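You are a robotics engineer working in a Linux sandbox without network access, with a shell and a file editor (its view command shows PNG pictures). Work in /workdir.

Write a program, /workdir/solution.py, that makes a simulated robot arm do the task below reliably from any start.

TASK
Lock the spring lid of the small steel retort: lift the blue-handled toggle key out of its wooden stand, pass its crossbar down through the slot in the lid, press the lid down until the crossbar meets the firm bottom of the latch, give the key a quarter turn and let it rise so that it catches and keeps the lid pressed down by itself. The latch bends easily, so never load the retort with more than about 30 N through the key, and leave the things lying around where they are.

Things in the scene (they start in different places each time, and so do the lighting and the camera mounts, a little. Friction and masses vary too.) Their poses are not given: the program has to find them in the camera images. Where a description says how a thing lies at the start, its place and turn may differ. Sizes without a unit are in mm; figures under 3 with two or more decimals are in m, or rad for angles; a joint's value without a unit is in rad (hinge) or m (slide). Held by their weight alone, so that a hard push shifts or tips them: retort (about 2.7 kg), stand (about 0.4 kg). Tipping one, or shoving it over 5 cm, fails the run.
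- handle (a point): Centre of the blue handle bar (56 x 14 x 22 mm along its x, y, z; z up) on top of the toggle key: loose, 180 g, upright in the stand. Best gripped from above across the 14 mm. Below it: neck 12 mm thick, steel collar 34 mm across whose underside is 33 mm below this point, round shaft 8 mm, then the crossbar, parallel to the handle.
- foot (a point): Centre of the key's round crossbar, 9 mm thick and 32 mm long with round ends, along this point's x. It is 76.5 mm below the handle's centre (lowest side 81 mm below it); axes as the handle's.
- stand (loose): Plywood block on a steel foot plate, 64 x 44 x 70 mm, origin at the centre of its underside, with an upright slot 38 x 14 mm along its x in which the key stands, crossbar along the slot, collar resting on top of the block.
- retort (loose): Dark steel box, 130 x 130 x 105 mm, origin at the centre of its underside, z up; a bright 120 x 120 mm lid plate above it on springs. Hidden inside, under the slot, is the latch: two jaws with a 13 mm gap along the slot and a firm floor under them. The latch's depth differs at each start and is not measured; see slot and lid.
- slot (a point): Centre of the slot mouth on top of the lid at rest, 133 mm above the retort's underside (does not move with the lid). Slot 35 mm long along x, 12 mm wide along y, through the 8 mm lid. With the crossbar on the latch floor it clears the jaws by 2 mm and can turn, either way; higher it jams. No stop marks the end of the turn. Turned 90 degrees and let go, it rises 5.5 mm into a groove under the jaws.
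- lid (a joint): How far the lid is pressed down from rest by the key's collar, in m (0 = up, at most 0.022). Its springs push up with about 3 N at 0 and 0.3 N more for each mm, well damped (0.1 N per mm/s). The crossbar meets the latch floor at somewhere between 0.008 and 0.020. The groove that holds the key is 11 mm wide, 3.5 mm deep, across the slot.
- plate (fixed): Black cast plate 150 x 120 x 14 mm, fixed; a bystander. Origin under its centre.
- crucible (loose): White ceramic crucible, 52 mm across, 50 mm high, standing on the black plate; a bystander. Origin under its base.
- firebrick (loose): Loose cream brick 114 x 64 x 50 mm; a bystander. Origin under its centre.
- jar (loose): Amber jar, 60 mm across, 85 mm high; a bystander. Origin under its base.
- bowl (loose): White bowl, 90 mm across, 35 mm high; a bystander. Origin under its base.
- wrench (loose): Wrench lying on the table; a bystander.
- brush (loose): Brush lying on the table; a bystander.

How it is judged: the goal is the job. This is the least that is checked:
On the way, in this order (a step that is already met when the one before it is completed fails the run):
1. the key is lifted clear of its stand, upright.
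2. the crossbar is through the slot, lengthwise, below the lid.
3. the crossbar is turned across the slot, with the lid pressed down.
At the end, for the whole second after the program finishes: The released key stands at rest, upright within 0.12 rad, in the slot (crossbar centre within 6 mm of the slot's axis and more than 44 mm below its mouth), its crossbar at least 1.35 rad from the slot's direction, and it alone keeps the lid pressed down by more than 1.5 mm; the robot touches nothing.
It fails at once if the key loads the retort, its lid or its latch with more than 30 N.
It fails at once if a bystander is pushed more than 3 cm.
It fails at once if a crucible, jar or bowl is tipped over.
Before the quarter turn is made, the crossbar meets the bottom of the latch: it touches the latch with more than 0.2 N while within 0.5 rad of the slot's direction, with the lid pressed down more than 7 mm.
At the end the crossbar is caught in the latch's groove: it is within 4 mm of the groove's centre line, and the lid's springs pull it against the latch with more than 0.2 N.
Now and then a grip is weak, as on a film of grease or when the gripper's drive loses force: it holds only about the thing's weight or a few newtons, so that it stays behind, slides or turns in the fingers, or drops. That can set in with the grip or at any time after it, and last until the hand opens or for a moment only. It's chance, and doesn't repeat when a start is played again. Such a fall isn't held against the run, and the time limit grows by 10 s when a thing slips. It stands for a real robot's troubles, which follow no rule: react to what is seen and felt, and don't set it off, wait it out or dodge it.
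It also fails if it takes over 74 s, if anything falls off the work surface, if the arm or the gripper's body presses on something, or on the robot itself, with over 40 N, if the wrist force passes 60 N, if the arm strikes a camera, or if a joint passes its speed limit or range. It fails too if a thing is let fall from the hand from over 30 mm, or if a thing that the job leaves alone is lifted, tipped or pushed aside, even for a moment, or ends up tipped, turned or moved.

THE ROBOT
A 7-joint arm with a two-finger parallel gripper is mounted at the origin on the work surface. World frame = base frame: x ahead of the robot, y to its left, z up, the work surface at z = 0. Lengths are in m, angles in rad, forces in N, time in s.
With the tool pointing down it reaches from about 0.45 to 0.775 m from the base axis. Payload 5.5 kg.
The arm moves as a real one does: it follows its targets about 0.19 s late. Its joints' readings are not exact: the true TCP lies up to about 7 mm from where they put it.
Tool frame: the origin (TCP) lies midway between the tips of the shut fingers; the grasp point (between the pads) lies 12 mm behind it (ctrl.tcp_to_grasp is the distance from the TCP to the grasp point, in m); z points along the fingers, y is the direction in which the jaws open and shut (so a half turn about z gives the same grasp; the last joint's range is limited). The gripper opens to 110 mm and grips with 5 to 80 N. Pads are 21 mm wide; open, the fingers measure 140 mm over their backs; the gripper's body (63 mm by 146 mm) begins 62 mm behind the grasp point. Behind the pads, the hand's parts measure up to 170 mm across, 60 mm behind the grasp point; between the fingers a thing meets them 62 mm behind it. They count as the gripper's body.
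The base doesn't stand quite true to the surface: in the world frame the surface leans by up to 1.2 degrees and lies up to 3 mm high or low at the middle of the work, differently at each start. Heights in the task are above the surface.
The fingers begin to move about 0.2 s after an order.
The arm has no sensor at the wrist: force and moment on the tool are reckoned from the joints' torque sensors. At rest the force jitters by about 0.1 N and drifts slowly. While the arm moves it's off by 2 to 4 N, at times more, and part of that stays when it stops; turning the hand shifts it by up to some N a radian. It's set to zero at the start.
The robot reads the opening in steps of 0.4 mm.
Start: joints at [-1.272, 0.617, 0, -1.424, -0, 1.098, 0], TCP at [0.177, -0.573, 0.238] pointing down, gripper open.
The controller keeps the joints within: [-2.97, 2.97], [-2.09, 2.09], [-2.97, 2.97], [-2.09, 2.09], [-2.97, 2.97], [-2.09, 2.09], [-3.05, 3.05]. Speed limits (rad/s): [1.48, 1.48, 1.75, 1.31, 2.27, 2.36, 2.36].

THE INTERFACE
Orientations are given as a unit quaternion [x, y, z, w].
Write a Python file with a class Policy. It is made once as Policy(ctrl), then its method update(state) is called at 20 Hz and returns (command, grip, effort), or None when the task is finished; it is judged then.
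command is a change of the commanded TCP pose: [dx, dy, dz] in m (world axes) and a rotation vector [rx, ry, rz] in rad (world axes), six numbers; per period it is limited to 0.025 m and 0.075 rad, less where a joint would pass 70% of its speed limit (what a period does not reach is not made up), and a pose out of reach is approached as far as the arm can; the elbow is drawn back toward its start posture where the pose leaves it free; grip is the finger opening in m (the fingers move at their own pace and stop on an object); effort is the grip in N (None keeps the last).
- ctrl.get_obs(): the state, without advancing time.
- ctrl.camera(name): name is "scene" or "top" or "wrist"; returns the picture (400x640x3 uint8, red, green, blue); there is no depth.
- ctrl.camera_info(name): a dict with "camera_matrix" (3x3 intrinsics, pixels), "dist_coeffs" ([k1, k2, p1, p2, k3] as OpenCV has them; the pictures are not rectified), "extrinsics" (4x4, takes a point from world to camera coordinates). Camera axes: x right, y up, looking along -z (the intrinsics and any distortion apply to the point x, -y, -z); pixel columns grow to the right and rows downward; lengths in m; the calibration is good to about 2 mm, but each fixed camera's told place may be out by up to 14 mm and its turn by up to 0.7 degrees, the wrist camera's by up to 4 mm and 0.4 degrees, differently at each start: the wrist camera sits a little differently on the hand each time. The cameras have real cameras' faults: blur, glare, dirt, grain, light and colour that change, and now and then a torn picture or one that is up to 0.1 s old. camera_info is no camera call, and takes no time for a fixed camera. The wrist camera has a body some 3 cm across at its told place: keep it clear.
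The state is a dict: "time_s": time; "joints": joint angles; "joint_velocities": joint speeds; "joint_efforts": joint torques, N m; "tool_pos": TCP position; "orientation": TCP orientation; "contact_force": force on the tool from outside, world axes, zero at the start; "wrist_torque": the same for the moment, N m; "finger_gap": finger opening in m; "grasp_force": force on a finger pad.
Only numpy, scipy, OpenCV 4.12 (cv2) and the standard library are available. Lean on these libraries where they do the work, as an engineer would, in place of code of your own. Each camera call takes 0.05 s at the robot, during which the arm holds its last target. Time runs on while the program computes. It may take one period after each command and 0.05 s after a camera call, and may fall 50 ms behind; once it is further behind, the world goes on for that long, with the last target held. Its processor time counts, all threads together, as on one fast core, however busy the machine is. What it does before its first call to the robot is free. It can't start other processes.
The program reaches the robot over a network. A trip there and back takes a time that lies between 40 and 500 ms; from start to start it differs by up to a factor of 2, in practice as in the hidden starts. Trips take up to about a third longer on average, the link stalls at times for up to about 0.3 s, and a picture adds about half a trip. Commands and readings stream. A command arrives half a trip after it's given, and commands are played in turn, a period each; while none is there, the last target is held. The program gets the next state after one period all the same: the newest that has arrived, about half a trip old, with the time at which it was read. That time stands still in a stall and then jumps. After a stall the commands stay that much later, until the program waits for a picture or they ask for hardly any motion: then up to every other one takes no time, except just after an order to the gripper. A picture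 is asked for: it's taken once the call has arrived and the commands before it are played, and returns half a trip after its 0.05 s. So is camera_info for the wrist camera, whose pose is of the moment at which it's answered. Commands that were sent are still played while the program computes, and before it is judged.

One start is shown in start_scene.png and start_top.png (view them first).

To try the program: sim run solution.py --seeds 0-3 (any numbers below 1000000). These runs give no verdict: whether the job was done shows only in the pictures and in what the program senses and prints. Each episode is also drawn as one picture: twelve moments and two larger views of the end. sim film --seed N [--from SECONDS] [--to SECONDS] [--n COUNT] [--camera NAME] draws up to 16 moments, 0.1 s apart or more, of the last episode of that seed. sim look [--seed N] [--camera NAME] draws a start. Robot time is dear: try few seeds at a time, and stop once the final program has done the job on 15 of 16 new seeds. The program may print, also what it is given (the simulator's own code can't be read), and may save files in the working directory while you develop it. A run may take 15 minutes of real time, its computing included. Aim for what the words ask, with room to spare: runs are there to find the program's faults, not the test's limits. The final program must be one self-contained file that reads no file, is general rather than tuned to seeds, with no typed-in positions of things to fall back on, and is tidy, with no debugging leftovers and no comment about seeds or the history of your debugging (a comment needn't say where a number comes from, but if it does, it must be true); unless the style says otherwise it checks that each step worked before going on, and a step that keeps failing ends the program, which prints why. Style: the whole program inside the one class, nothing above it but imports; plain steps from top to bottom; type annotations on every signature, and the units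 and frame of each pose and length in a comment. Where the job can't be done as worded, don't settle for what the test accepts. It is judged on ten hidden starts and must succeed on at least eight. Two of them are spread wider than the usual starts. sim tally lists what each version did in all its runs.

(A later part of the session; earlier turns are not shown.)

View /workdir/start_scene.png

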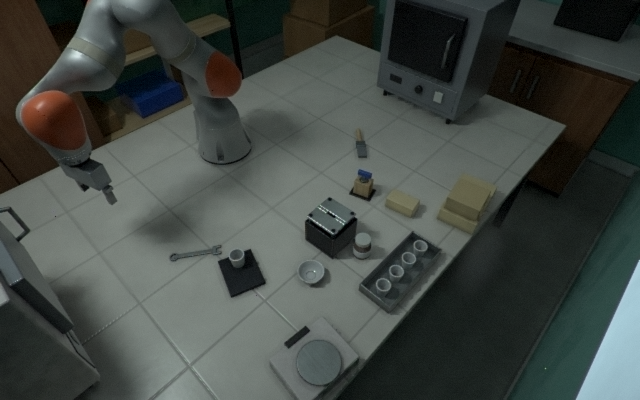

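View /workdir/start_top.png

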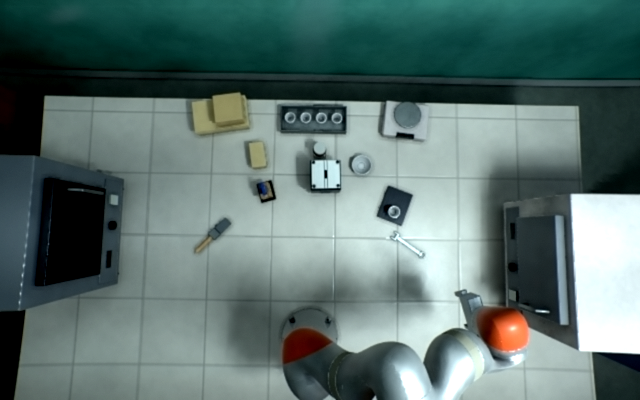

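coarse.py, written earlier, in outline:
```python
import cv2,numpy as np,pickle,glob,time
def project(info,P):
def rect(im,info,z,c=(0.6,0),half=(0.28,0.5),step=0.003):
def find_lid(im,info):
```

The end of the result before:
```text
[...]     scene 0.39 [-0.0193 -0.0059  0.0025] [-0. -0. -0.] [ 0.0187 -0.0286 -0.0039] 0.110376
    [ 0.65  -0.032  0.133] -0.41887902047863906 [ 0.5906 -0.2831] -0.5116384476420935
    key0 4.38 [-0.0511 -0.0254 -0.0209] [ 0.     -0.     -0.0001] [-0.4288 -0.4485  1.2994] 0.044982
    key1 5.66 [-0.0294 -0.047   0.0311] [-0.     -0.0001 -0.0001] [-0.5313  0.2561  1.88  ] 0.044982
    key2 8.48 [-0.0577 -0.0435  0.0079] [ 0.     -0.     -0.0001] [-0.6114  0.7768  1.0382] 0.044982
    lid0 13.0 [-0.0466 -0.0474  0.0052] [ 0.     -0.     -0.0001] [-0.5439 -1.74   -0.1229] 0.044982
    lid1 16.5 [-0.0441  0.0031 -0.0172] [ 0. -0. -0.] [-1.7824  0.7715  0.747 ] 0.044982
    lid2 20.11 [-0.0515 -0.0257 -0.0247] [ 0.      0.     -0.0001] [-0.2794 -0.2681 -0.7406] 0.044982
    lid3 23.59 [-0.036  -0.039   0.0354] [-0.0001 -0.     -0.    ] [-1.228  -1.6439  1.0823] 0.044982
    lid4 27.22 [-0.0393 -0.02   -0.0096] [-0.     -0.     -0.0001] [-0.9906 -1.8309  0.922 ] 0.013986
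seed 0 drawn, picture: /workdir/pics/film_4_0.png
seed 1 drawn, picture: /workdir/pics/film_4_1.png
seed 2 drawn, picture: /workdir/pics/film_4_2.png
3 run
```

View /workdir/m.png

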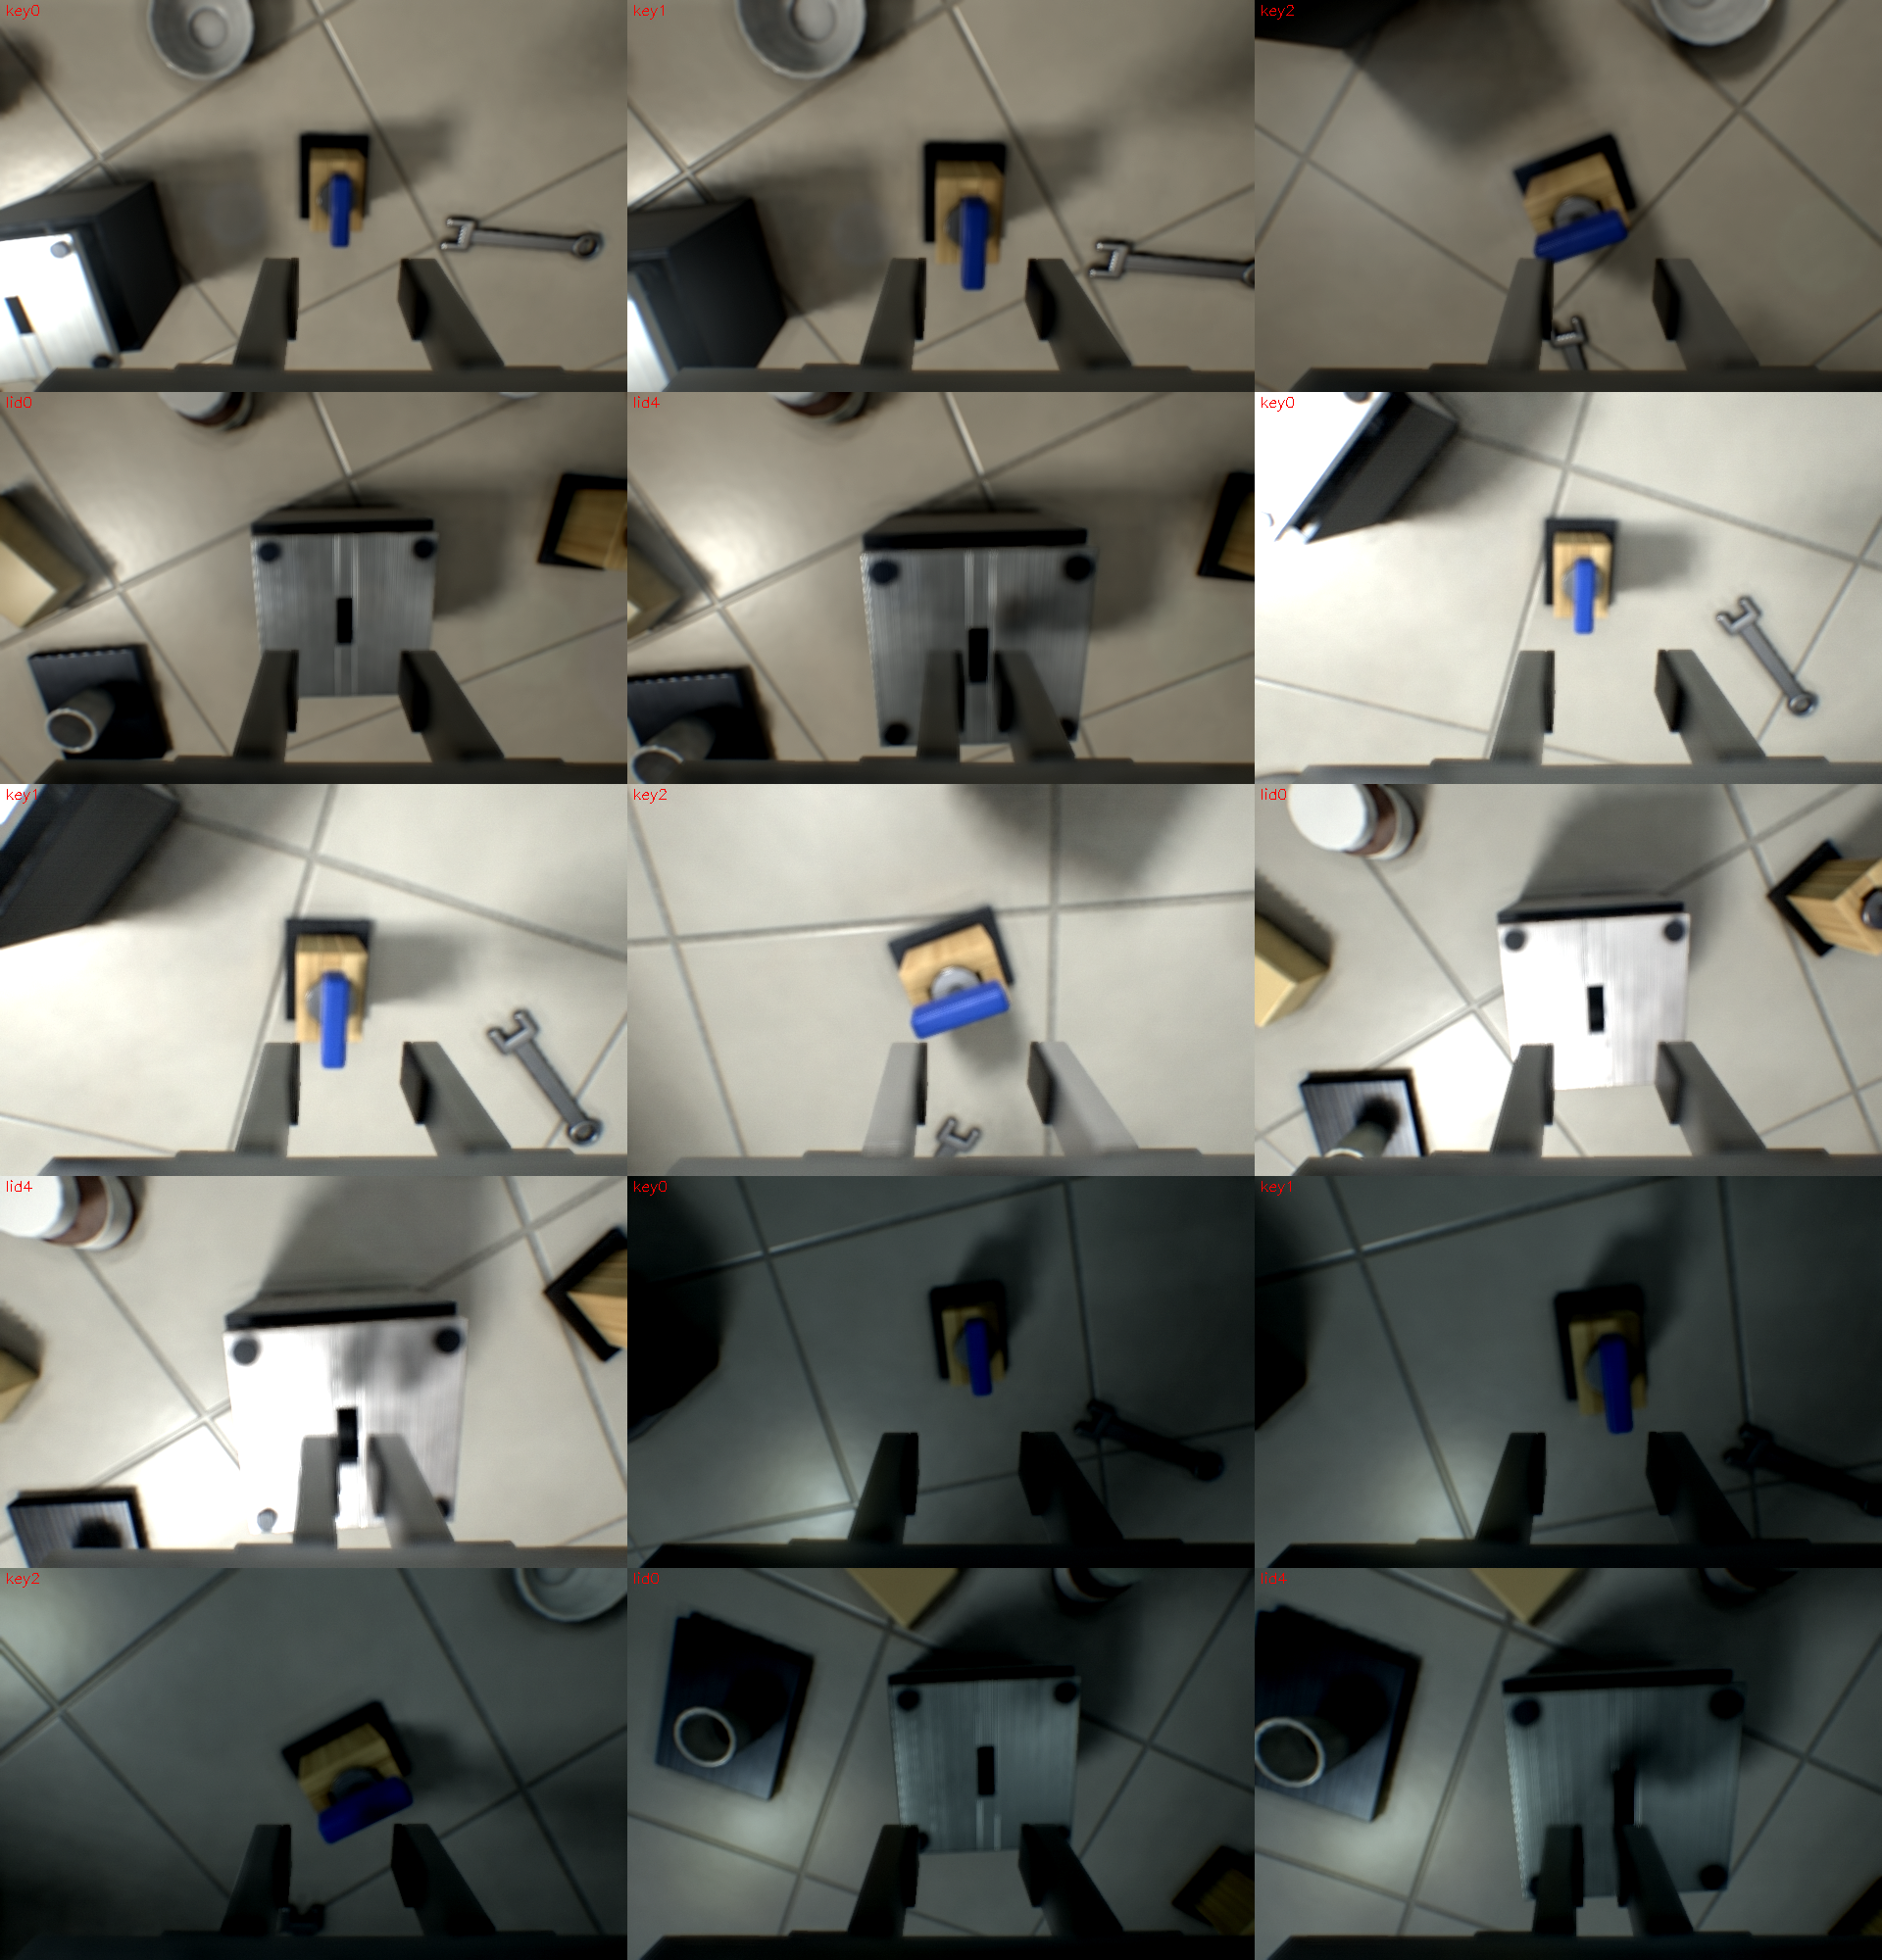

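```bash
cd /workdir; cat > a.py <<'E'
from coarse import *
from scipy.spatial.transform import Rotation as R
np.set_printoptions(precision=4,suppress=True)
rows=[]
for f,L in zip(sorted(glob.glob('d/ex*')),[(0,0)]*3):
    sh,log=pickle.load(open(f,'rb'));row=[]
    for t,n,im,i,st in sh[2:]:
        T=np.eye(4);T[:3,:3]=R.from_quat(st['orientation']).as_matrix();T[:3,3]=st['tool_pos']
        X=np.linalg.inv(T)@np.linalg.inv(i['extrinsics']);print(t,X[:3,3]*1e3,X[:3,2])
        if t in('lid0','lid1','lid3','lid4'):
            r,G=rect(im,i,.133,st['tool_pos'][:2],(.085,.085),.00035);r=(255*np.clip(r/np.percentile(r,98),0,1)**.7).astype(np.uint8);row.append(r[...,::-1])
    rows.append(np.hstack(row))
cv2.imwrite('m.png',np.vstack(rows))
sh,log=pickle.load(open(sorted(glob.glob('d/ex*'))[0],'rb'))
for st,p,q in log[55:110]: print(round(st['time_s'],2),st['tool_pos'],p,st['contact_force'],st['wrist_torque'])
E
python3 a.py
```

View /workdir/m.png

```text
key0 [ -80.6056   13.9893 -136.3309] [-0.3111  0.0008 -0.9504]
key1 [ -80.5911   13.998  -136.2811] [-0.3112  0.0008 -0.9503]
key2 [ -80.6423   13.9824 -136.2972] [-0.3112  0.0008 -0.9504]
lid0 [ -80.6029   13.9971 -136.3026] [-0.3112  0.0008 -0.9504]
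lid1 [ -80.5896   13.9504 -136.3251] [-0.3112  0.0007 -0.9504]
lid2 [ -80.6083   13.9786 -136.3356] [-0.3111  0.0008 -0.9504]
lid3 [ -80.6072   13.9708 -136.2634] [-0.3112  0.0008 -0.9503]
lid4 [ -80.6034   13.9778 -136.3172] [-0.3112  0.0007 -0.9504]
key0 [ -80.5913   13.9427 -136.3058] [-0.3112  0.0008 -0.9503]
key1 [ -80.5861   13.9531 -136.2538] [-0.3112  0.0008 -0.9503]
key2 [ -80.6008   13.9398 -136.3162] [-0.3112  0.0008 -0.9503]
lid0 [ -80.6057   13.9629 -136.2944] [-0.3112  0.0008 -0.9504]
lid1 [ -80.6303   13.9858 -136.2845] [-0.3112  0.0007 -0.9504]
lid2 [ -80.5993   13.9805 -136.2856] [-0.3112  0.0008 -0.9503]
lid3 [ -80.6091   13.962  -136.3082] [-0.3112  0.0007 -0.9503]
lid4 [ -80.582    13.9864 -136.2577] [-0.3112  0.0008 -0.9503]
key0 [ -80.5961   13.9712 -136.2785] [-0.3112  0.0008 -0.9503]
key1 [ -80.6175   13.9813 -136.3095] [-0.3112  0.0007 -0.9504]
key2 [ -80.6432   13.9899 -136.2924] [-0.3112  0.0007 -0.9504]
lid0 [ -80.6203   13.9866 -136.311 ] [-0.3112  0.0008 -0.9504]
lid1 [ -80.6095   13.9559 -136.3458] [-0.3112  0.0008 -0.9503]
lid2 [ -80.5991   13.9603 -136.2885] [-0.3112  0.0007 -0.9503]
lid3 [ -80.6279   13.9422 -136.2926] [-0.3112  0.0008 -0.9503]
lid4 [ -80.6056   13.9149 -136.3009] [-0.3112  0.0007 -0.9503]
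3.22 [ 0.5449 -0.3155  0.222 ] [ 0.5743 -0.2945  0.2207] [-0.1318 -1.2147 -0.1784] [ 0.0611 -0.0405 -0.0412]
3.27 [ 0.5511 -0.3111  0.2217] [ 0.5781 -0.2919  0.2205] [-0.0835 -0.8135  0.6162] [ 0.0963 -0.0646 -0.023 ]
3.31 [ 0.5559 -0.3077  0.2215] [ 0.5814 -0.2896  0.2204] [-0.6878 -0.8763  0.8691] [ 0.1111 -0.1051  0.0102]
3.34 [ 0.5596 -0.3051  0.2213] [ 0.5842 -0.2876  0.2203] [ 0.7068 -0.2001  0.0886] [ 0.036  -0.0157 -0.038 ]
3.42 [ 0.567  -0.2998  0.221 ] [ 0.5865 -0.286   0.2202] [ 0.5086 -0.3934 -0.5157] [ 0.0177  0.0003 -0.0381]
3.46 [ 0.5708 -0.2972  0.2209] [ 0.5882 -0.2847  0.2201] [ 0.2639 -0.2471 -0.129 ] [ 0.0267 -0.0343 -0.0165]
3.51 [ 0.5748 -0.2943  0.2207] [ 0.5895 -0.2838  0.22  ] [-0.3962 -1.6471 -0.1804] [ 0.083  -0.0457 -0.0402]
3.54 [ 0.5772 -0.2926  0.2206] [ 0.5903 -0.2833  0.22  ] [-0.4086 -0.6729  0.2045] [ 0.0679 -0.069   0.0186]
3.61 [ 0.5814 -0.2895  0.2204] [ 0.5906 -0.2831  0.22  ] [ 0.3759 -0.5286  0.7419] [ 0.0935 -0.0528 -0.0331]
3.66 [ 0.584  -0.2877  0.2203] [ 0.5906 -0.2831  0.22  ] [-0.6817 -0.3716 -0.4748] [ 0.0191 -0.048   0.0499]
3.7 [ 0.5858 -0.2865  0.2202] [ 0.5906 -0.2831  0.22  ] [-0.2924 -0.2083  0.1723] [ 0.0522 -0.0572  0.024 ]
3.77 [ 0.5879 -0.285   0.2201] [ 0.5906 -0.2831  0.22  ] [-0.9853 -0.0291  0.5649] [ 0.0673 -0.111   0.0743]
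3.81 [ 0.5888 -0.2843  0.2201] [ 0.5906 -0.2831  0.22  ] [-1.0796  0.1135  1.1277] [ 0.0943 -0.1266  0.0836]
3.87 [ 0.5896 -0.2838  0.22  ] [ 0.5906 -0.2831  0.22  ] [-0.9736  0.1103  0.9721] [ 0.0712 -0.1088  0.0729]
3.89 [ 0.5898 -0.2836  0.22  ] [ 0.5906 -0.2831  0.22  ] [-0.8739 -0.0523  0.8554] [ 0.069  -0.0847  0.0546]
3.97 [ 0.5902 -0.2833  0.22  ] [ 0.5906 -0.2831  0.22  ] [-0.9631 -0.2003  0.9464] [ 0.0692 -0.0887  0.0565]
4.0 [ 0.5903 -0.2833  0.22  ] [ 0.5906 -0.2831  0.22  ] [-0.8111 -0.1592  0.9648] [ 0.0614 -0.0794  0.0531]
4.07 [ 0.5904 -0.2832  0.22  ] [ 0.5906 -0.2831  0.22  ] [-0.5382 -0.3974  0.9055] [ 0.0623 -0.0616  0.0268]
4.1 [ 0.5904 -0.2832  0.22  ] [ 0.5906 -0.2831  0.22  ] [-0.4947 -0.4485  1.0194] [ 0.0801 -0.0677  0.0122]
4.43 [ 0.5905 -0.2831  0.22  ] [ 0.5906 -0.2831  0.2177] [-0.443  -0.4376  1.2944] [ 0.0884 -0.0732  0.0079]
4.49 [ 0.5905 -0.2831  0.22  ] [ 0.5906 -0.2831  0.2112] [-0.3762 -0.367   1.3078] [ 0.0855 -0.0672  0.0051]
4.54 [ 0.5905 -0.2832  0.22  ] [ 0.5906 -0.2831  0.2015] [-0.3925 -0.457   1.9196] [ 0.1084 -0.0782  0.0053]
4.58 [ 0.5906 -0.2832  0.2197] [ 0.5906 -0.2831  0.19  ] [-0.2807  0.0337  2.2004] [ 0.0988 -0.0847  0.0219]
4.62 [ 0.5906 -0.2832  0.2188] [ 0.5906 -0.2831  0.1785] [-0.1377 -0.2119  2.825 ] [ 0.0883 -0.0609 -0.0018]
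4.68 [ 0.5907 -0.2832  0.2156] [ 0.5906 -0.2831  0.1688] [-0.0053 -0.7874  4.2824] [ 0.1497 -0.0793 -0.0304]
4.73 [ 0.5908 -0.2833  0.2103] [ 0.5906 -0.2831  0.1623] [1.1731 0.7235 3.5495] [ 0.0467 -0.0045 -0.0327]
4.73 [ 0.5908 -0.2833  0.2103] [ 0.5906 -0.2831  0.16  ] [1.1731 0.7235 3.5495] [ 0.0467 -0.0045 -0.0327]
4.73 [ 0.5908 -0.2833  0.2103] [ 0.5906 -0.2831  0.16  ] [1.1731 0.7235 3.5495] [ 0.0467 -0.0045 -0.0327]
4.73 [ 0.5908 -0.2833  0.2103] [ 0.5906 -0.2831  0.16  ] [1.1731 0.7235 3.5495] [ 0.0467 -0.0045 -0.0327]
4.92 [ 0.5907 -0.2832  0.1779] [ 0.5906 -0.2831  0.16  ] [-0.2149  0.0291 -1.2236] [ 0.0691 -0.0552  0.0147]
4.98 [ 0.5906 -0.2832  0.1711] [ 0.5906 -0.2831  0.16  ] [ 0.7282  0.4875 -0.921 ] [ 0.0483 -0.0224 -0.012 ]
5.04 [ 0.5905 -0.2831  0.1668] [ 0.5906 -0.2831  0.16  ] [ 0.1132  0.57   -0.0098] [ 0.0194 -0.025   0.0138]
5.08 [ 0.5905 -0.2831  0.165 ] [ 0.5906 -0.2831  0.16  ] [0.5104 0.3878 0.2531] [ 0.0518 -0.0211 -0.0169]
5.13 [ 0.5905 -0.283   0.1628] [ 0.5906 -0.2831  0.16  ] [ 0.1978 -0.0301  0.3361] [ 0.0625 -0.031  -0.008 ]
5.17 [ 0.5905 -0.2831  0.162 ] [ 0.5906 -0.2831  0.16  ] [0.5753 0.0258 0.6169] [ 0.0743 -0.0236 -0.036 ]
5.24 [ 0.5905 -0.2831  0.1609] [ 0.5906 -0.2831  0.16  ] [-0.2683 -0.0625  1.4021] [ 0.0997 -0.0764  0.0103]
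5.27 [ 0.5905 -0.2831  0.1607] [ 0.5906 -0.2831  0.16  ] [-0.0045 -0.2247  1.205 ] [ 0.1011 -0.0614 -0.0046]
5.69 [ 0.5905 -0.2831  0.16  ] [ 0.5906 -0.2831  0.16  ] [-0.535   0.2855  1.8586] [ 0.1015 -0.0996  0.0526]
5.75 [ 0.5905 -0.2831  0.16  ] [ 0.5906 -0.2831  0.16  ] [-0.5441  0.1769  1.8477] [ 0.1038 -0.0986  0.0443]
5.79 [ 0.5905 -0.2831  0.16  ] [ 0.5906 -0.2831  0.16  ] [-0.5507  0.2393  1.8438] [ 0.1017 -0.0956  0.0434]
5.86 [ 0.5905 -0.2832  0.16  ] [ 0.5906 -0.2831  0.16  ] [-0.5163  0.1745  1.886 ] [ 0.1048 -0.0952  0.0331]
5.91 [ 0.5905 -0.2832  0.16  ] [ 0.5906 -0.2831  0.16  ] [-0.6718  0.5418  2.0035] [ 0.0924 -0.1159  0.0621]
5.96 [ 0.5905 -0.2832  0.16  ] [ 0.5906 -0.2831  0.16  ] [-0.5947  0.5414  1.97  ] [ 0.0958 -0.1147  0.0562]
6.0 [ 0.5905 -0.2831  0.16  ] [ 0.5906 -0.2831  0.16  ] [-0.4965  0.6138  1.9304] [ 0.0878 -0.1136  0.0517]
6.05 [ 0.5905 -0.2832  0.16  ] [ 0.5906 -0.2831  0.16  ] [-0.5963  0.7948  1.6107] [ 0.0697 -0.0857  0.0695]
6.1 [ 0.5905 -0.2831  0.16  ] [ 0.5906 -0.2831  0.16  ] [-0.0901  1.1704  1.1692] [ 0.0248 -0.0491  0.0557]
6.14 [ 0.5905 -0.2831  0.16  ] [ 0.5906 -0.2831  0.16  ] [0.2964 0.5523 1.3955] [ 0.0644 -0.0534 -0.0042]
6.2 [ 0.5905 -0.2831  0.16  ] [ 0.5906 -0.2831  0.16  ] [0.6811 0.344  1.3282] [ 0.0669 -0.0258 -0.0354]
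6.25 [ 0.5905 -0.2831  0.16  ] [ 0.5906 -0.2831  0.16  ] [1.2845 0.0373 1.0426] [ 0.0586  0.0208 -0.0843]
6.3 [ 0.5905 -0.2831  0.16  ] [ 0.5906 -0.2831  0.16  ] [ 1.4439 -1.2523  0.7077] [ 0.0933  0.034  -0.1499]
6.35 [ 0.5905 -0.2831  0.16  ] [ 0.5906 -0.2831  0.16  ] [ 0.6185 -0.8154  0.6037] [ 0.0647  0.0037 -0.079 ]
6.4 [ 0.5905 -0.2831  0.16  ] [ 0.5906 -0.2831  0.16  ] [0.2937 0.3319 1.1112] [ 0.0572 -0.0213 -0.0127]
6.43 [ 0.5905 -0.2831  0.16  ] [ 0.5906 -0.2831  0.16  ] [-0.2405  0.4381  1.0751] [ 0.0513 -0.0395  0.037 ]
6.49 [ 0.5905 -0.2831  0.16  ] [ 0.5906 -0.2831  0.16  ] [-0.9392 -0.3376 -0.034 ] [-0.0032 -0.0289  0.0569]
6.55 [ 0.5905 -0.2831  0.16  ] [ 0.5906 -0.2831  0.16  ] [-0.3822  0.0465  1.0608] [ 0.0762 -0.0394  0.0351]
```

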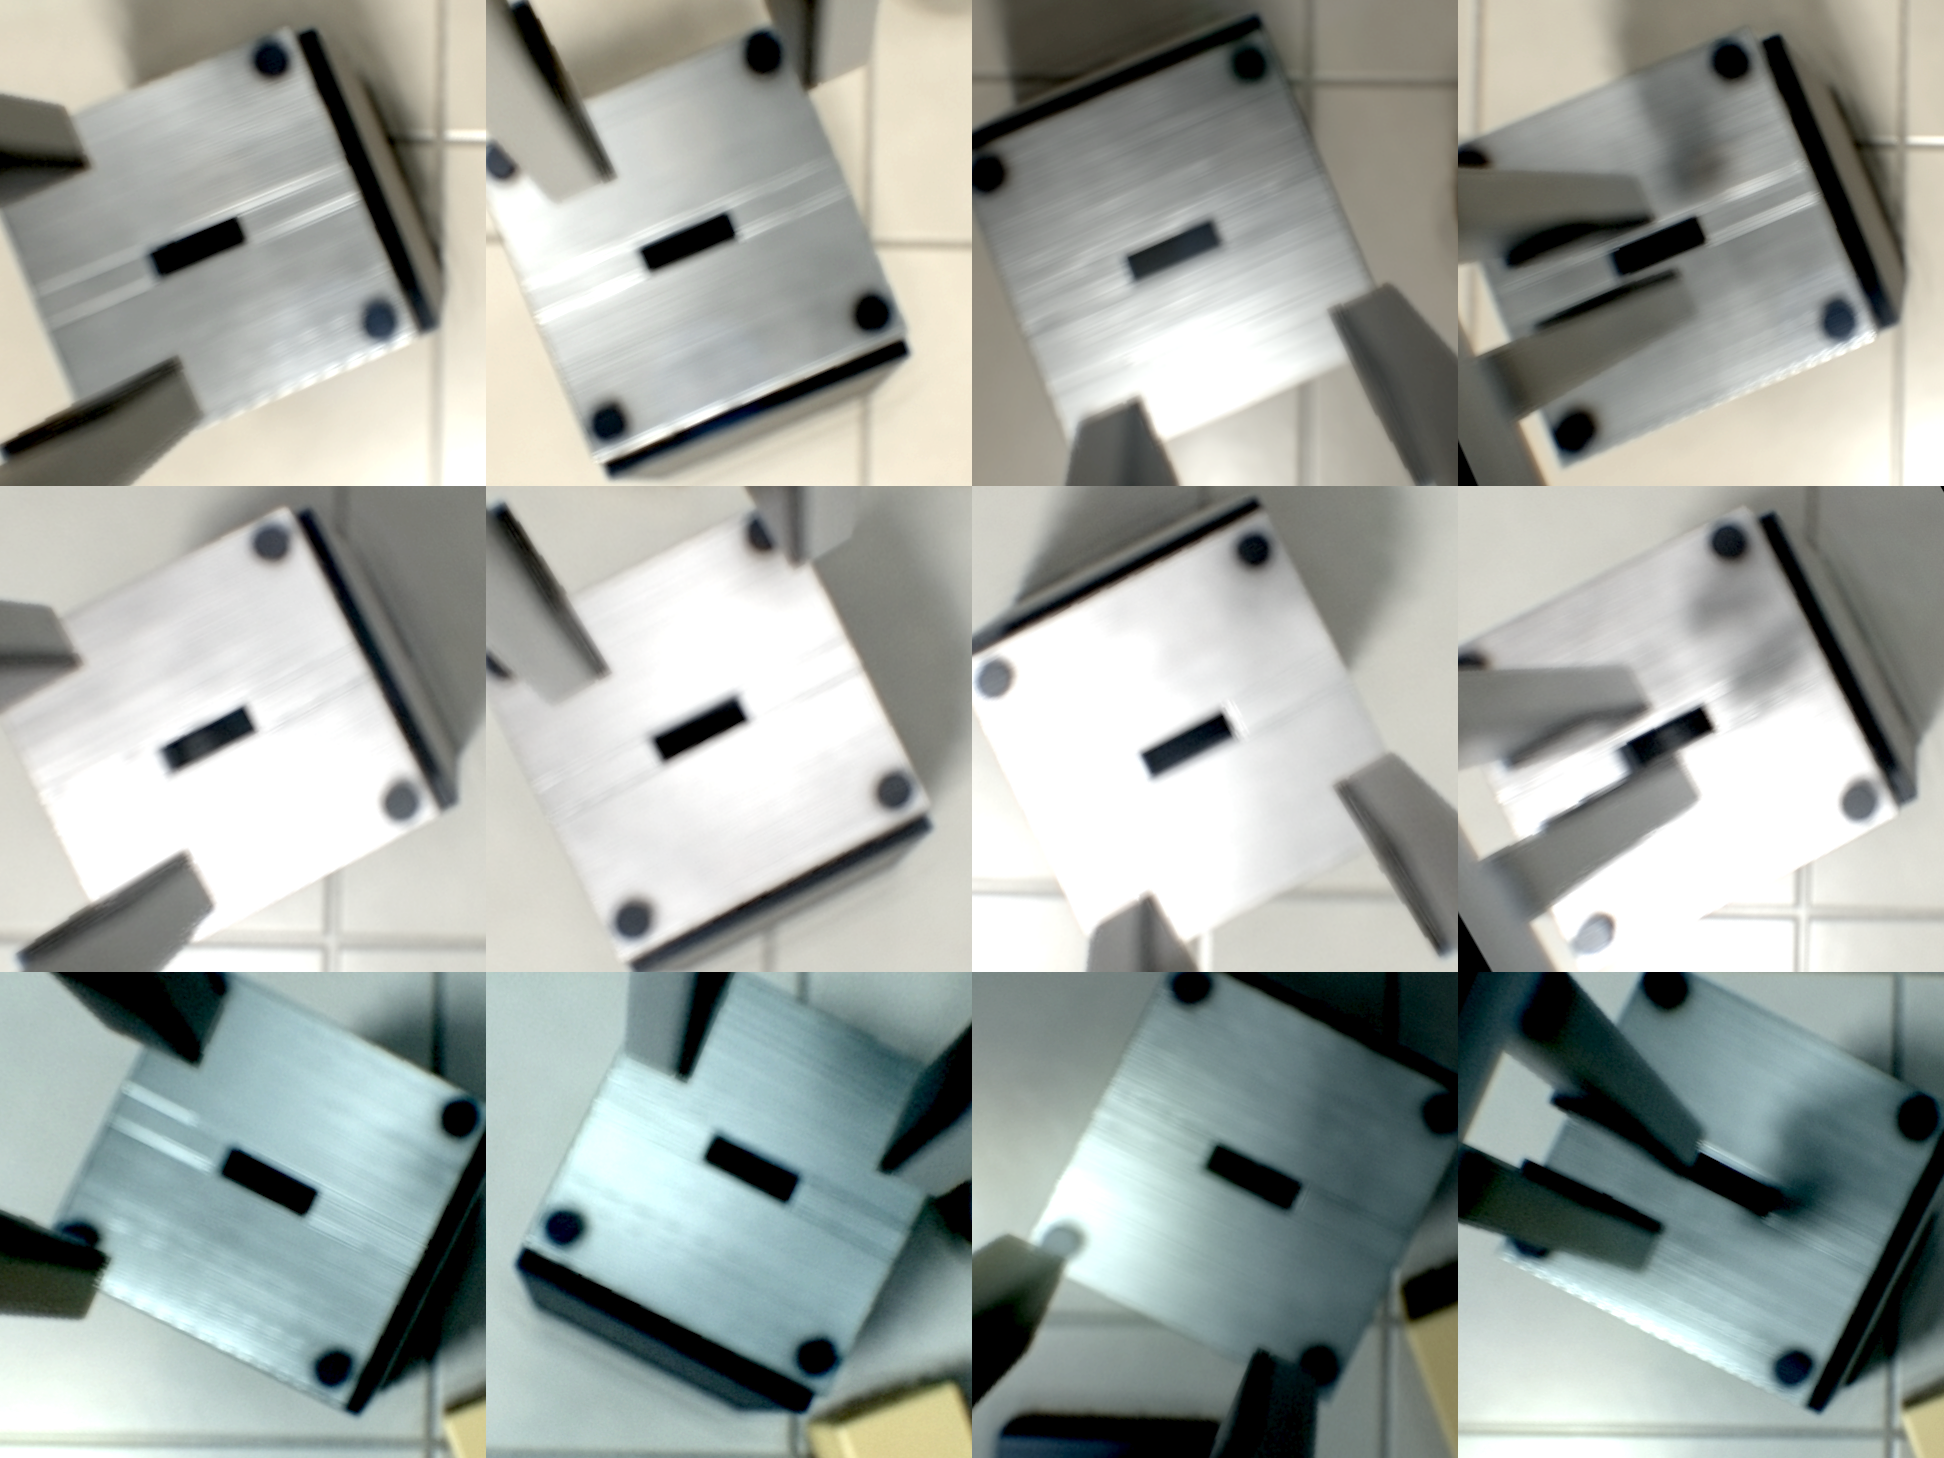

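```bash
cd /workdir; cat > a.py <<'E'
import pickle,glob,cv2,numpy as np
ims=[]
for f in sorted(glob.glob('d/ex*')):
    for t,n,im,i,st in pickle.load(open(f,'rb'))[0]:
        if t in('key1','key2'):
            c=im[160:310,270:400].astype(float);b=c[...,2]-np.maximum(c[...,0],c[...,1])
            ims.append(np.vstack([cv2.resize(x,None,fx=2.5,fy=2.5,interpolation=cv2.INTER_CUBIC) for x in [(255*(c/c.max())**.7).astype(np.uint8)[...,::-1],cv2.cvtColor(np.clip(60+190*b/b.max(),0,255).astype(np.uint8),8)]]))
cv2.imwrite('m.png',np.hstack(ims))
E
python3 a.py
```

View /workdir/m.png

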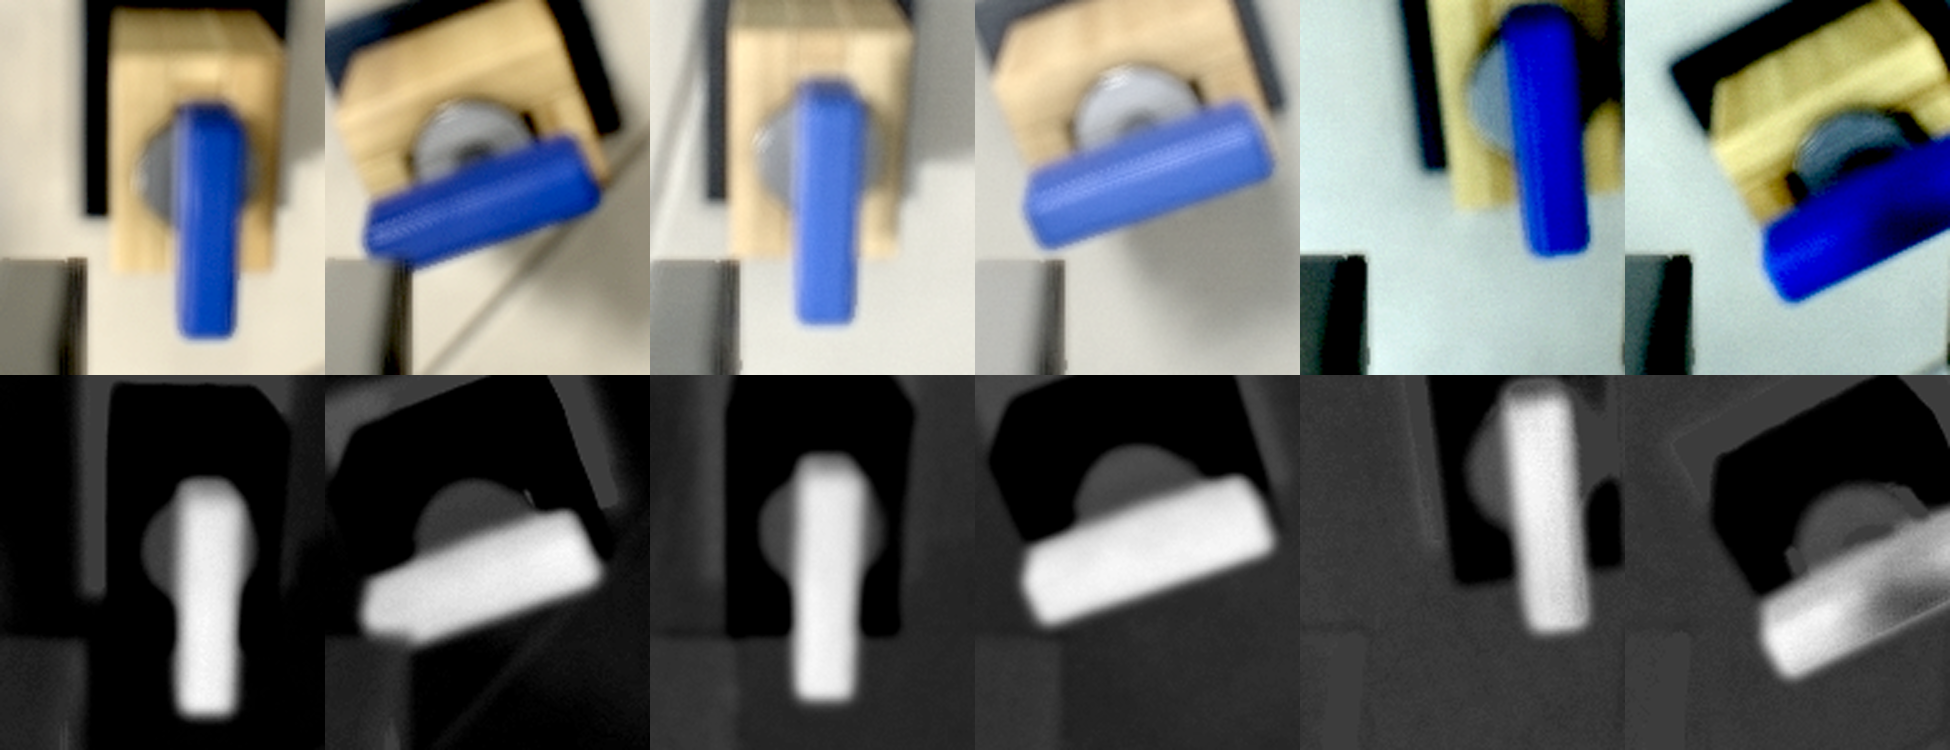

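```bash
cd /workdir; cat > vis.py <<'E'
import itertools
import cv2, numpy as np
from scipy.optimize import least_squares
from scipy.ndimage import map_coordinates
from scipy.spatial.transform import Rotation
class V:
    BOLT=0.050; BOLT_H=0.001; ROUND=0.003
    FLIP=np.diag([-1.,1,-1,1])
    @staticmethod
    def pose(xyz=(0,0,0),rotvec=(0,0,0)):
        T=np.eye(4);T[:3,:3]=Rotation.from_rotvec(rotvec).as_matrix();T[:3,3]=xyz;return T
    @staticmethod
    def apply(T,P): return P@T[:3,:3].T+T[:3,3]
    def hand_of(s,st): return s.pose(st['tool_pos'],Rotation.from_quat(st['orientation']).as_rotvec())@s.FLIP
    def project(s,lens,cam_from_obj,P):
        c=s.apply(cam_from_obj,P)*[1,-1,-1]
        x=c[...,0]/c[...,2];y=c[...,1]/c[...,2];r=x*x+y*y;k1,k2,p1,p2,k3=lens['dist_coeffs'];f=1+r*(k1+r*(k2+r*k3))
        K=lens['camera_matrix']
        return np.stack([K[0,0]*(x*f+2*p1*x*y+p2*(r+2*x*x))+K[0,2],K[1,1]*(y*f+p1*(r+2*y*y)+2*p2*x*y)+K[1,2]],-1)
    def cam(s,hand,mount=None): return np.linalg.inv(hand@(s.mount if mount is None else mount))
    def outline(s,pix,step=2.):
        hull=cv2.convexHull(pix.astype(np.float32),returnPoints=False)[:,0];nxt=np.roll(hull,-1)
        d=pix[nxt]-pix[hull];l=np.linalg.norm(d,axis=1);c=np.r_[0,np.cumsum(l)]
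        t=np.arange(step/2,c[-1],step);k=np.searchsorted(c,t)-1;f=((t-c[k])/l[k])[:,None]
        n=np.c_[d[k,1],-d[k,0]]/l[k,None]
        return hull[k],nxt[k],f,n
    def edges(s,img,p,n,reach):
        t=np.arange(-reach,reach+.01,.25);q=p[:,None]+t[None,:,None]*n[:,None]
        v=map_coordinates(img,[q[...,1],q[...,0]],order=1,mode='nearest')
        g=v[:,:-6]-v[:,6:];top=g.max(1);w=np.clip(g-.6*top[:,None],0,None)+1e-9
        k=g.argmax(1);w*=abs(np.arange(g.shape[1])-k[:,None])<=8
        off=(w*t[3:-3]).sum(1)/w.sum(1)
        return off,np.where((k>0)&(k<g.shape[1]-1),top,0)
    def marks(s):
        a=np.linspace(0,2*np.pi,16,endpoint=False);ring=np.c_[.0065*np.cos(a),.0065*np.sin(a),0*a]
        slot=np.array([[x,y,0] for x in(-.0175,.0175) for y in(-.006,.006)])
        return [slot]+[ring+[x,y,s.BOLT_H] for x in(-s.BOLT,s.BOLT) for y in(-s.BOLT,s.BOLT)]
    def see_marks(s,im,hand,lid):
        g=-cv2.GaussianBlur(im.astype(np.float32).mean(2),(0,0),.7);out={}
        for k,P in enumerate(s.marks()):
            pix=s.project(s.lens,s.cam(hand)@lid,P);i,j,f,n=s.outline(pix,1.5);p=pix[i]*(1-f)+pix[j]*f
            sh=np.zeros(2)
            for reach in(7,4,3):
                off,st=s.edges(g,p+sh,n,reach);ok=st>max(.3*np.median(st),1)
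                if ok.mean()<.5: break
                A=np.c_[n,np.ones(len(n))][ok]
                r=least_squares(lambda x:A@x-off[ok],np.zeros(3),jac=lambda x:A,loss='cauchy',f_scale=.4);sh+=r.x[:2]
            else:
                good=(abs(r.fun)<.6).sum()/len(p)
                if good>.6 and abs(r.x[2])<1.5: out[k]=s.project(s.lens,s.cam(hand)@lid,P.mean(0))+sh
                if s.verbose:print('   ',k,sh,r.x[2].round(2),round(good,2))
        return out
    def fit_lid(s,views,lid):
        C=np.array([P.mean(0) for P in s.marks()])
        def un(x): return lid@s.pose(x[:3],x[3:6]),s.told@s.pose(x[6:9],x[9:12])
        def res(x):
            L,M=un(x);r=[x[6:9]/.0025*.3,x[9:]/.004*.3,L[:2,2]/.015*.3]
            for hand,m in views:
                for k,px in m.items(): r.append((s.project(s.lens,s.cam(hand,M)@L,C[k])-px)*(2 if k==0 else 1))
            return np.concatenate(r)
        r=least_squares(res,np.zeros(12),loss='soft_l1',f_scale=.5,x_scale=.003)
        return *un(r.x),r
    def handle_pts(s):
        r=s.ROUND;d=np.array([d for d in itertools.product((0,.5,1),repeat=3) if max(d)==1]);d=d/np.linalg.norm(d,axis=1)[:,None]
        return np.vstack([(np.array([.028,.007,.011])-r+r*d)*sg for sg in itertools.product((-1,1),repeat=3)])
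    def blue(s,im):
        c=cv2.GaussianBlur(im.astype(np.float32),(0,0),.8);return np.clip(c[...,2]-np.maximum(c[...,0],c[...,1]),0,None)
    def fit_handle(s,views,key,sig):
        P=s.handle_pts();x=np.zeros(7)
        for reach in(14,7,4,4):
            obs=[]
            for b,hand in views:
                T=s.cam(hand)@key;pix=s.project(s.lens,T@s.pose(x[:3],x[3:6]),P);i,j,f,n=s.outline(pix,3);p=pix[i]*(1-f)+pix[j]*f
                off,st=s.edges(b,p,n,reach);ok=st>.3*np.percentile(st,75)
                obs.append((T,(P[i]*(1-f)+P[j]*f)[ok],(p+off[:,None]*n)[ok],n[ok]))
            def res(x):
                D=s.pose(x[:3],x[3:6])
                return np.concatenate([x/np.r_[sig,1]]+[((s.project(s.lens,T@D,Q)-p)*n).sum(1)+x[6] for T,Q,p,n in obs])
            r=least_squares(res,x,loss='soft_l1',f_scale=.5,x_scale=np.r_[[.001]*3,[.02]*3,1]);x=r.x
        return key@s.pose(x[:3],x[3:6]),r
E
cat > a.py <<'E'
from vis import *
import pickle,glob,coarse,time
np.set_printoptions(precision=3,suppress=True,linewidth=150)
for f in sorted(glob.glob('d/ex*')):
    sh={t:(im,i,st) for t,n,im,i,st in pickle.load(open(f,'rb'))[0]}
    v=V();v.verbose=0;im,i,st=sh['lid0'];v.lens=i;v.told=v.mount=np.linalg.inv(i['extrinsics']@v.hand_of(st))
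    r,G=coarse.rect(im,i,.133,st['tool_pos'][:2],(.035,.035),.001);g=r.mean(2);P=G[g<.5*np.median(g)]
    n,l,stt,c=cv2.connectedComponentsWithStats((g<.5*np.median(g)).astype(np.uint8));k=1+np.argmax(stt[1:,4]);P=G[l==k]
    H=v.hand_of(st);lid=v.pose(P.mean(0),(0,0,np.arctan2(H[1,0],H[0,0])))
    for B,BH in[(.05,.001),(.05,.001),(.049,.001),(.048,.001),(.049,.002),(.049,.0),(.048,.002)]:
        v.BOLT=B;v.BOLT_H=BH;t0=time.time()
        views=[(v.hand_of(sh[t][2]),v.see_marks(sh[t][0],v.hand_of(sh[t][2]),lid)) for t in('lid0','lid1','lid3','lid4')]
        lid,v.mount,r=v.fit_lid(views,lid);print(B,BH,[len(m) for h,m in views],lid[:3,3]*1e3,lid[:2,2],r.x[6:]*1e3,round(r.cost,2),round(time.time()-t0,2))
    print(r.fun[8:])
    H=v.hand_of(sh['key0'][2]);key=H.copy();key[:3,:3]=lid[:3,:3]@Rotation.from_rotvec([0,0,np.arctan2(H[1,0],H[0,0])-np.arctan2(lid[1,0],lid[0,0])]).as_matrix()
    key[2,3]=lid[2,3]-.03-lid[:2,2]@(key[:2,3]-lid[:2,3]);print('pred z',key[2,3])
    for v.ROUND in(.002,.002,.003,.004):
      for ts in(['key1'],['key0','key1','key2']):
        k,r=v.fit_handle([(v.blue(sh[t][0]),v.hand_of(sh[t][2])) for t in ts],key,[.02,.02,.003,.002,.002,.3]);print(v.ROUND,k[:3,3]*1e3,np.arctan2(k[1,0],k[0,0]).round(3),r.x[6].round(2),round(r.cost,1),len(r.fun))
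      key[:2,3]=k[:2,3]
E
python3 a.py
```

```text
0.05 0.001 [3, 3, 3, 2] [635.282 -30.894 129.888] [-0.011 -0.008] [1.22  1.686 0.517 2.498 7.639 2.041] 2.94 0.1
0.05 0.001 [2, 3, 3, 2] [635.35  -30.915 130.506] [-0.008 -0.007] [0.796 2.003 0.599 0.362 5.378 1.653] 1.78 0.09
0.049 0.001 [3, 3, 3, 3] [635.591 -31.013 133.404] [-0.016 -0.007] [ 1.6   -0.186 -0.06   5.028  8.292  2.105] 5.01 0.1
0.048 0.001 [3, 3, 3, 3] [635.805 -31.039 136.613] [-0.017 -0.005] [ 2.585 -2.863 -0.787 11.128 11.922  2.419] 6.0 0.1
0.049 0.002 [3, 3, 3, 1] [635.495 -30.936 134.073] [-0.009 -0.025] [ 1.887 -0.243 -0.078  4.286  9.413  2.261] 2.75 0.1
0.049 0.0 [3, 3, 3, 2] [635.57  -30.942 133.51 ] [-0.019  0.002] [ 1.859 -0.672 -0.216  6.744  9.538  2.237] 3.88 0.1
0.048 0.002 [3, 3, 3, 3] [635.718 -31.178 135.962] [-0.01  -0.003] [ 3.223 -2.111 -0.625  8.07  14.769  2.662] 6.39 0.09
[ 1.343 -1.798 -0.545  0.18  -1.495 -0.135  0.46   0.002 -0.283  0.299 -0.855 -0.954 -0.011 -1.704 -1.143  0.946  0.346  0.614  0.163  0.117 -3.158
  0.617  0.363  0.599]
pred z 0.10468410602381596
0.002 [ 580.769 -281.761  104.312] -0.52 -1.33 7.0 75
0.002 [ 580.63  -281.521  103.971] -0.518 -1.34 26.8 192
0.002 [ 570.797 -277.753   86.383] -0.52 -0.23 10.8 82
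0.002 [ 578.688 -280.471  103.701] -0.518 -1.38 25.6 186
0.003 [ 572.019 -278.247   89.281] -0.521 -0.24 9.3 82
0.003 [ 578.718 -280.478  104.034] -0.517 -1.15 26.0 187
0.004 [ 573.499 -278.784   92.73 ] -0.519 -0.28 8.1 81
0.004 [ 579.355 -280.923  104.104] -0.518 -0.97 35.6 205
0.05 0.001 [2, 1, 1, 1] [544.218  -2.82  134.862] [ 0.011 -0.012] [-1.988  0.9    0.292  4.384 -4.609 -1.651] 0.65 0.09
0.05 0.001 [3, 4, 3, 2] [544.197  -2.439 135.074] [-0.009 -0.013] [0.616 0.504 0.173 4.956 5.701 1.614] 3.1 0.1
0.049 0.001 [3, 3, 3, 2] [544.385  -2.486 138.792] [-0.014 -0.001] [ 1.48  -3.206 -0.838 15.261  8.198  1.949] 3.14 0.1
0.048 0.001 [3, 3, 1, 3] [544.836  -2.61  142.486] [-0.013 -0.01 ] [ 0.024 -4.769 -1.054 17.191 -0.509 -0.288] 4.6 0.1
0.049 0.002 [3, 3, 2, 1] [544.417  -2.621 138.639] [-0.001 -0.015] [-0.521 -2.15  -0.627 11.052 -0.511 -0.358] 2.69 0.1
0.049 0.0 [3, 3, 2, 3] [544.425  -2.498 138.881] [-0.02   0.002] [ 0.167 -2.74  -0.753 13.436  2.231  0.627] 3.7 0.1
0.048 0.002 [3, 3, 2, 2] [544.677  -2.628 142.788] [-0.005 -0.011] [ 1.838 -5.69  -1.13  20.239  8.128  1.958] 2.91 0.1
[ 1.763 -0.847 -0.289  0.481 -0.236 -0.167  0.052  0.179 -0.321 -1.327 -0.12  -0.315 -0.419  0.57  -0.14  -0.099  0.258  0.256 -0.177  0.209]
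pred z 0.10998611535309549
0.002 [ 480.21  -232.705  108.507] 0.292 -0.85 7.5 78
0.002 [ 481.127 -232.006  111.218] 0.296 -1.19 30.8 208
0.002 [ 470.893 -236.574   90.359] 0.292 0.31 10.2 84
0.002 [ 478.748 -232.732  111.221] 0.295 -1.25 31.0 198
0.003 [ 471.944 -236.131   93.143] 0.292 0.25 8.5 84
0.003 [ 478.557 -232.798  111.548] 0.295 -1.02 35.6 206
0.004 [ 473.281 -235.557   96.72 ] 0.293 0.16 7.0 83
0.004 [ 478.679 -232.82   111.68 ] 0.294 -0.77 41.6 210
0.05 0.001 [2, 1, 1, 0] [654.689  72.791 129.87 ] [0.023 0.007] [ 2.456  0.954  0.304  1.234 -2.058 -0.142] 0.63 0.08
0.05 0.001 [3, 3, 3, 0] [654.816  72.9   128.971] [ 0.018 -0.015] [ 2.649  1.398  0.433  0.433 -1.493  0.063] 2.76 0.09
0.049 0.001 [3, 3, 3, 0] [654.617  73.195 133.651] [ 0.02  -0.015] [ 2.832 -0.003 -0.005 -0.431 -1.694 -0.022] 2.8 0.08
0.048 0.001 [3, 3, 3, 1] [654.273  73.475 137.608] [ 0.011 -0.012] [ 1.713 -4.071 -0.977 11.2   -7.196 -1.411] 3.81 0.1
0.049 0.002 [3, 3, 2, 0] [654.565  73.18  132.503] [ 0.016 -0.013] [ 2.422 -0.801 -0.262  4.428 -1.355 -0.013] 3.27 0.09
0.049 0.0 [3, 3, 3, 1] [654.535  73.18  133.707] [ 0.02  -0.019] [ 2.006 -1.008 -0.318  3.957 -4.937 -0.964] 3.46 0.09
0.048 0.002 [3, 3, 3, 0] [654.43   73.484 137.409] [ 0.015 -0.006] [ 2.573 -1.751 -0.537  1.482 -3.347 -0.571] 3.3 0.09
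[ 1.783 -0.77  -0.039  1.246 -0.73   0.577  0.249 -0.041 -0.61  -0.479 -0.242  0.174 -0.89  -0.169  0.286  1.979  0.531  0.022]
pred z 0.10631700552705026
0.002 [ 587.029 -270.055  106.177] -0.144 -0.14 14.5 39
0.002 [ 585.6   -270.914  102.568] -0.094 -0.12 34.7 83
0.002 [ 591.342 -278.388  105.726] -0.083 -1.04 4.8 63
0.002 [ 592.384 -278.159  109.093] -0.084 -1.1 18.8 165
0.003 [ 585.896 -280.442   78.414] -0.086 0.91 8.8 78
0.003 [ 598.825 -278.655  109.56 ] -0.086 -0.95 30.4 207
0.004 [ 587.04  -280.297   81.659] -0.085 0.88 9.1 78
0.004 [ 600.607 -278.861  109.398] -0.085 -0.77 43.0 227
```

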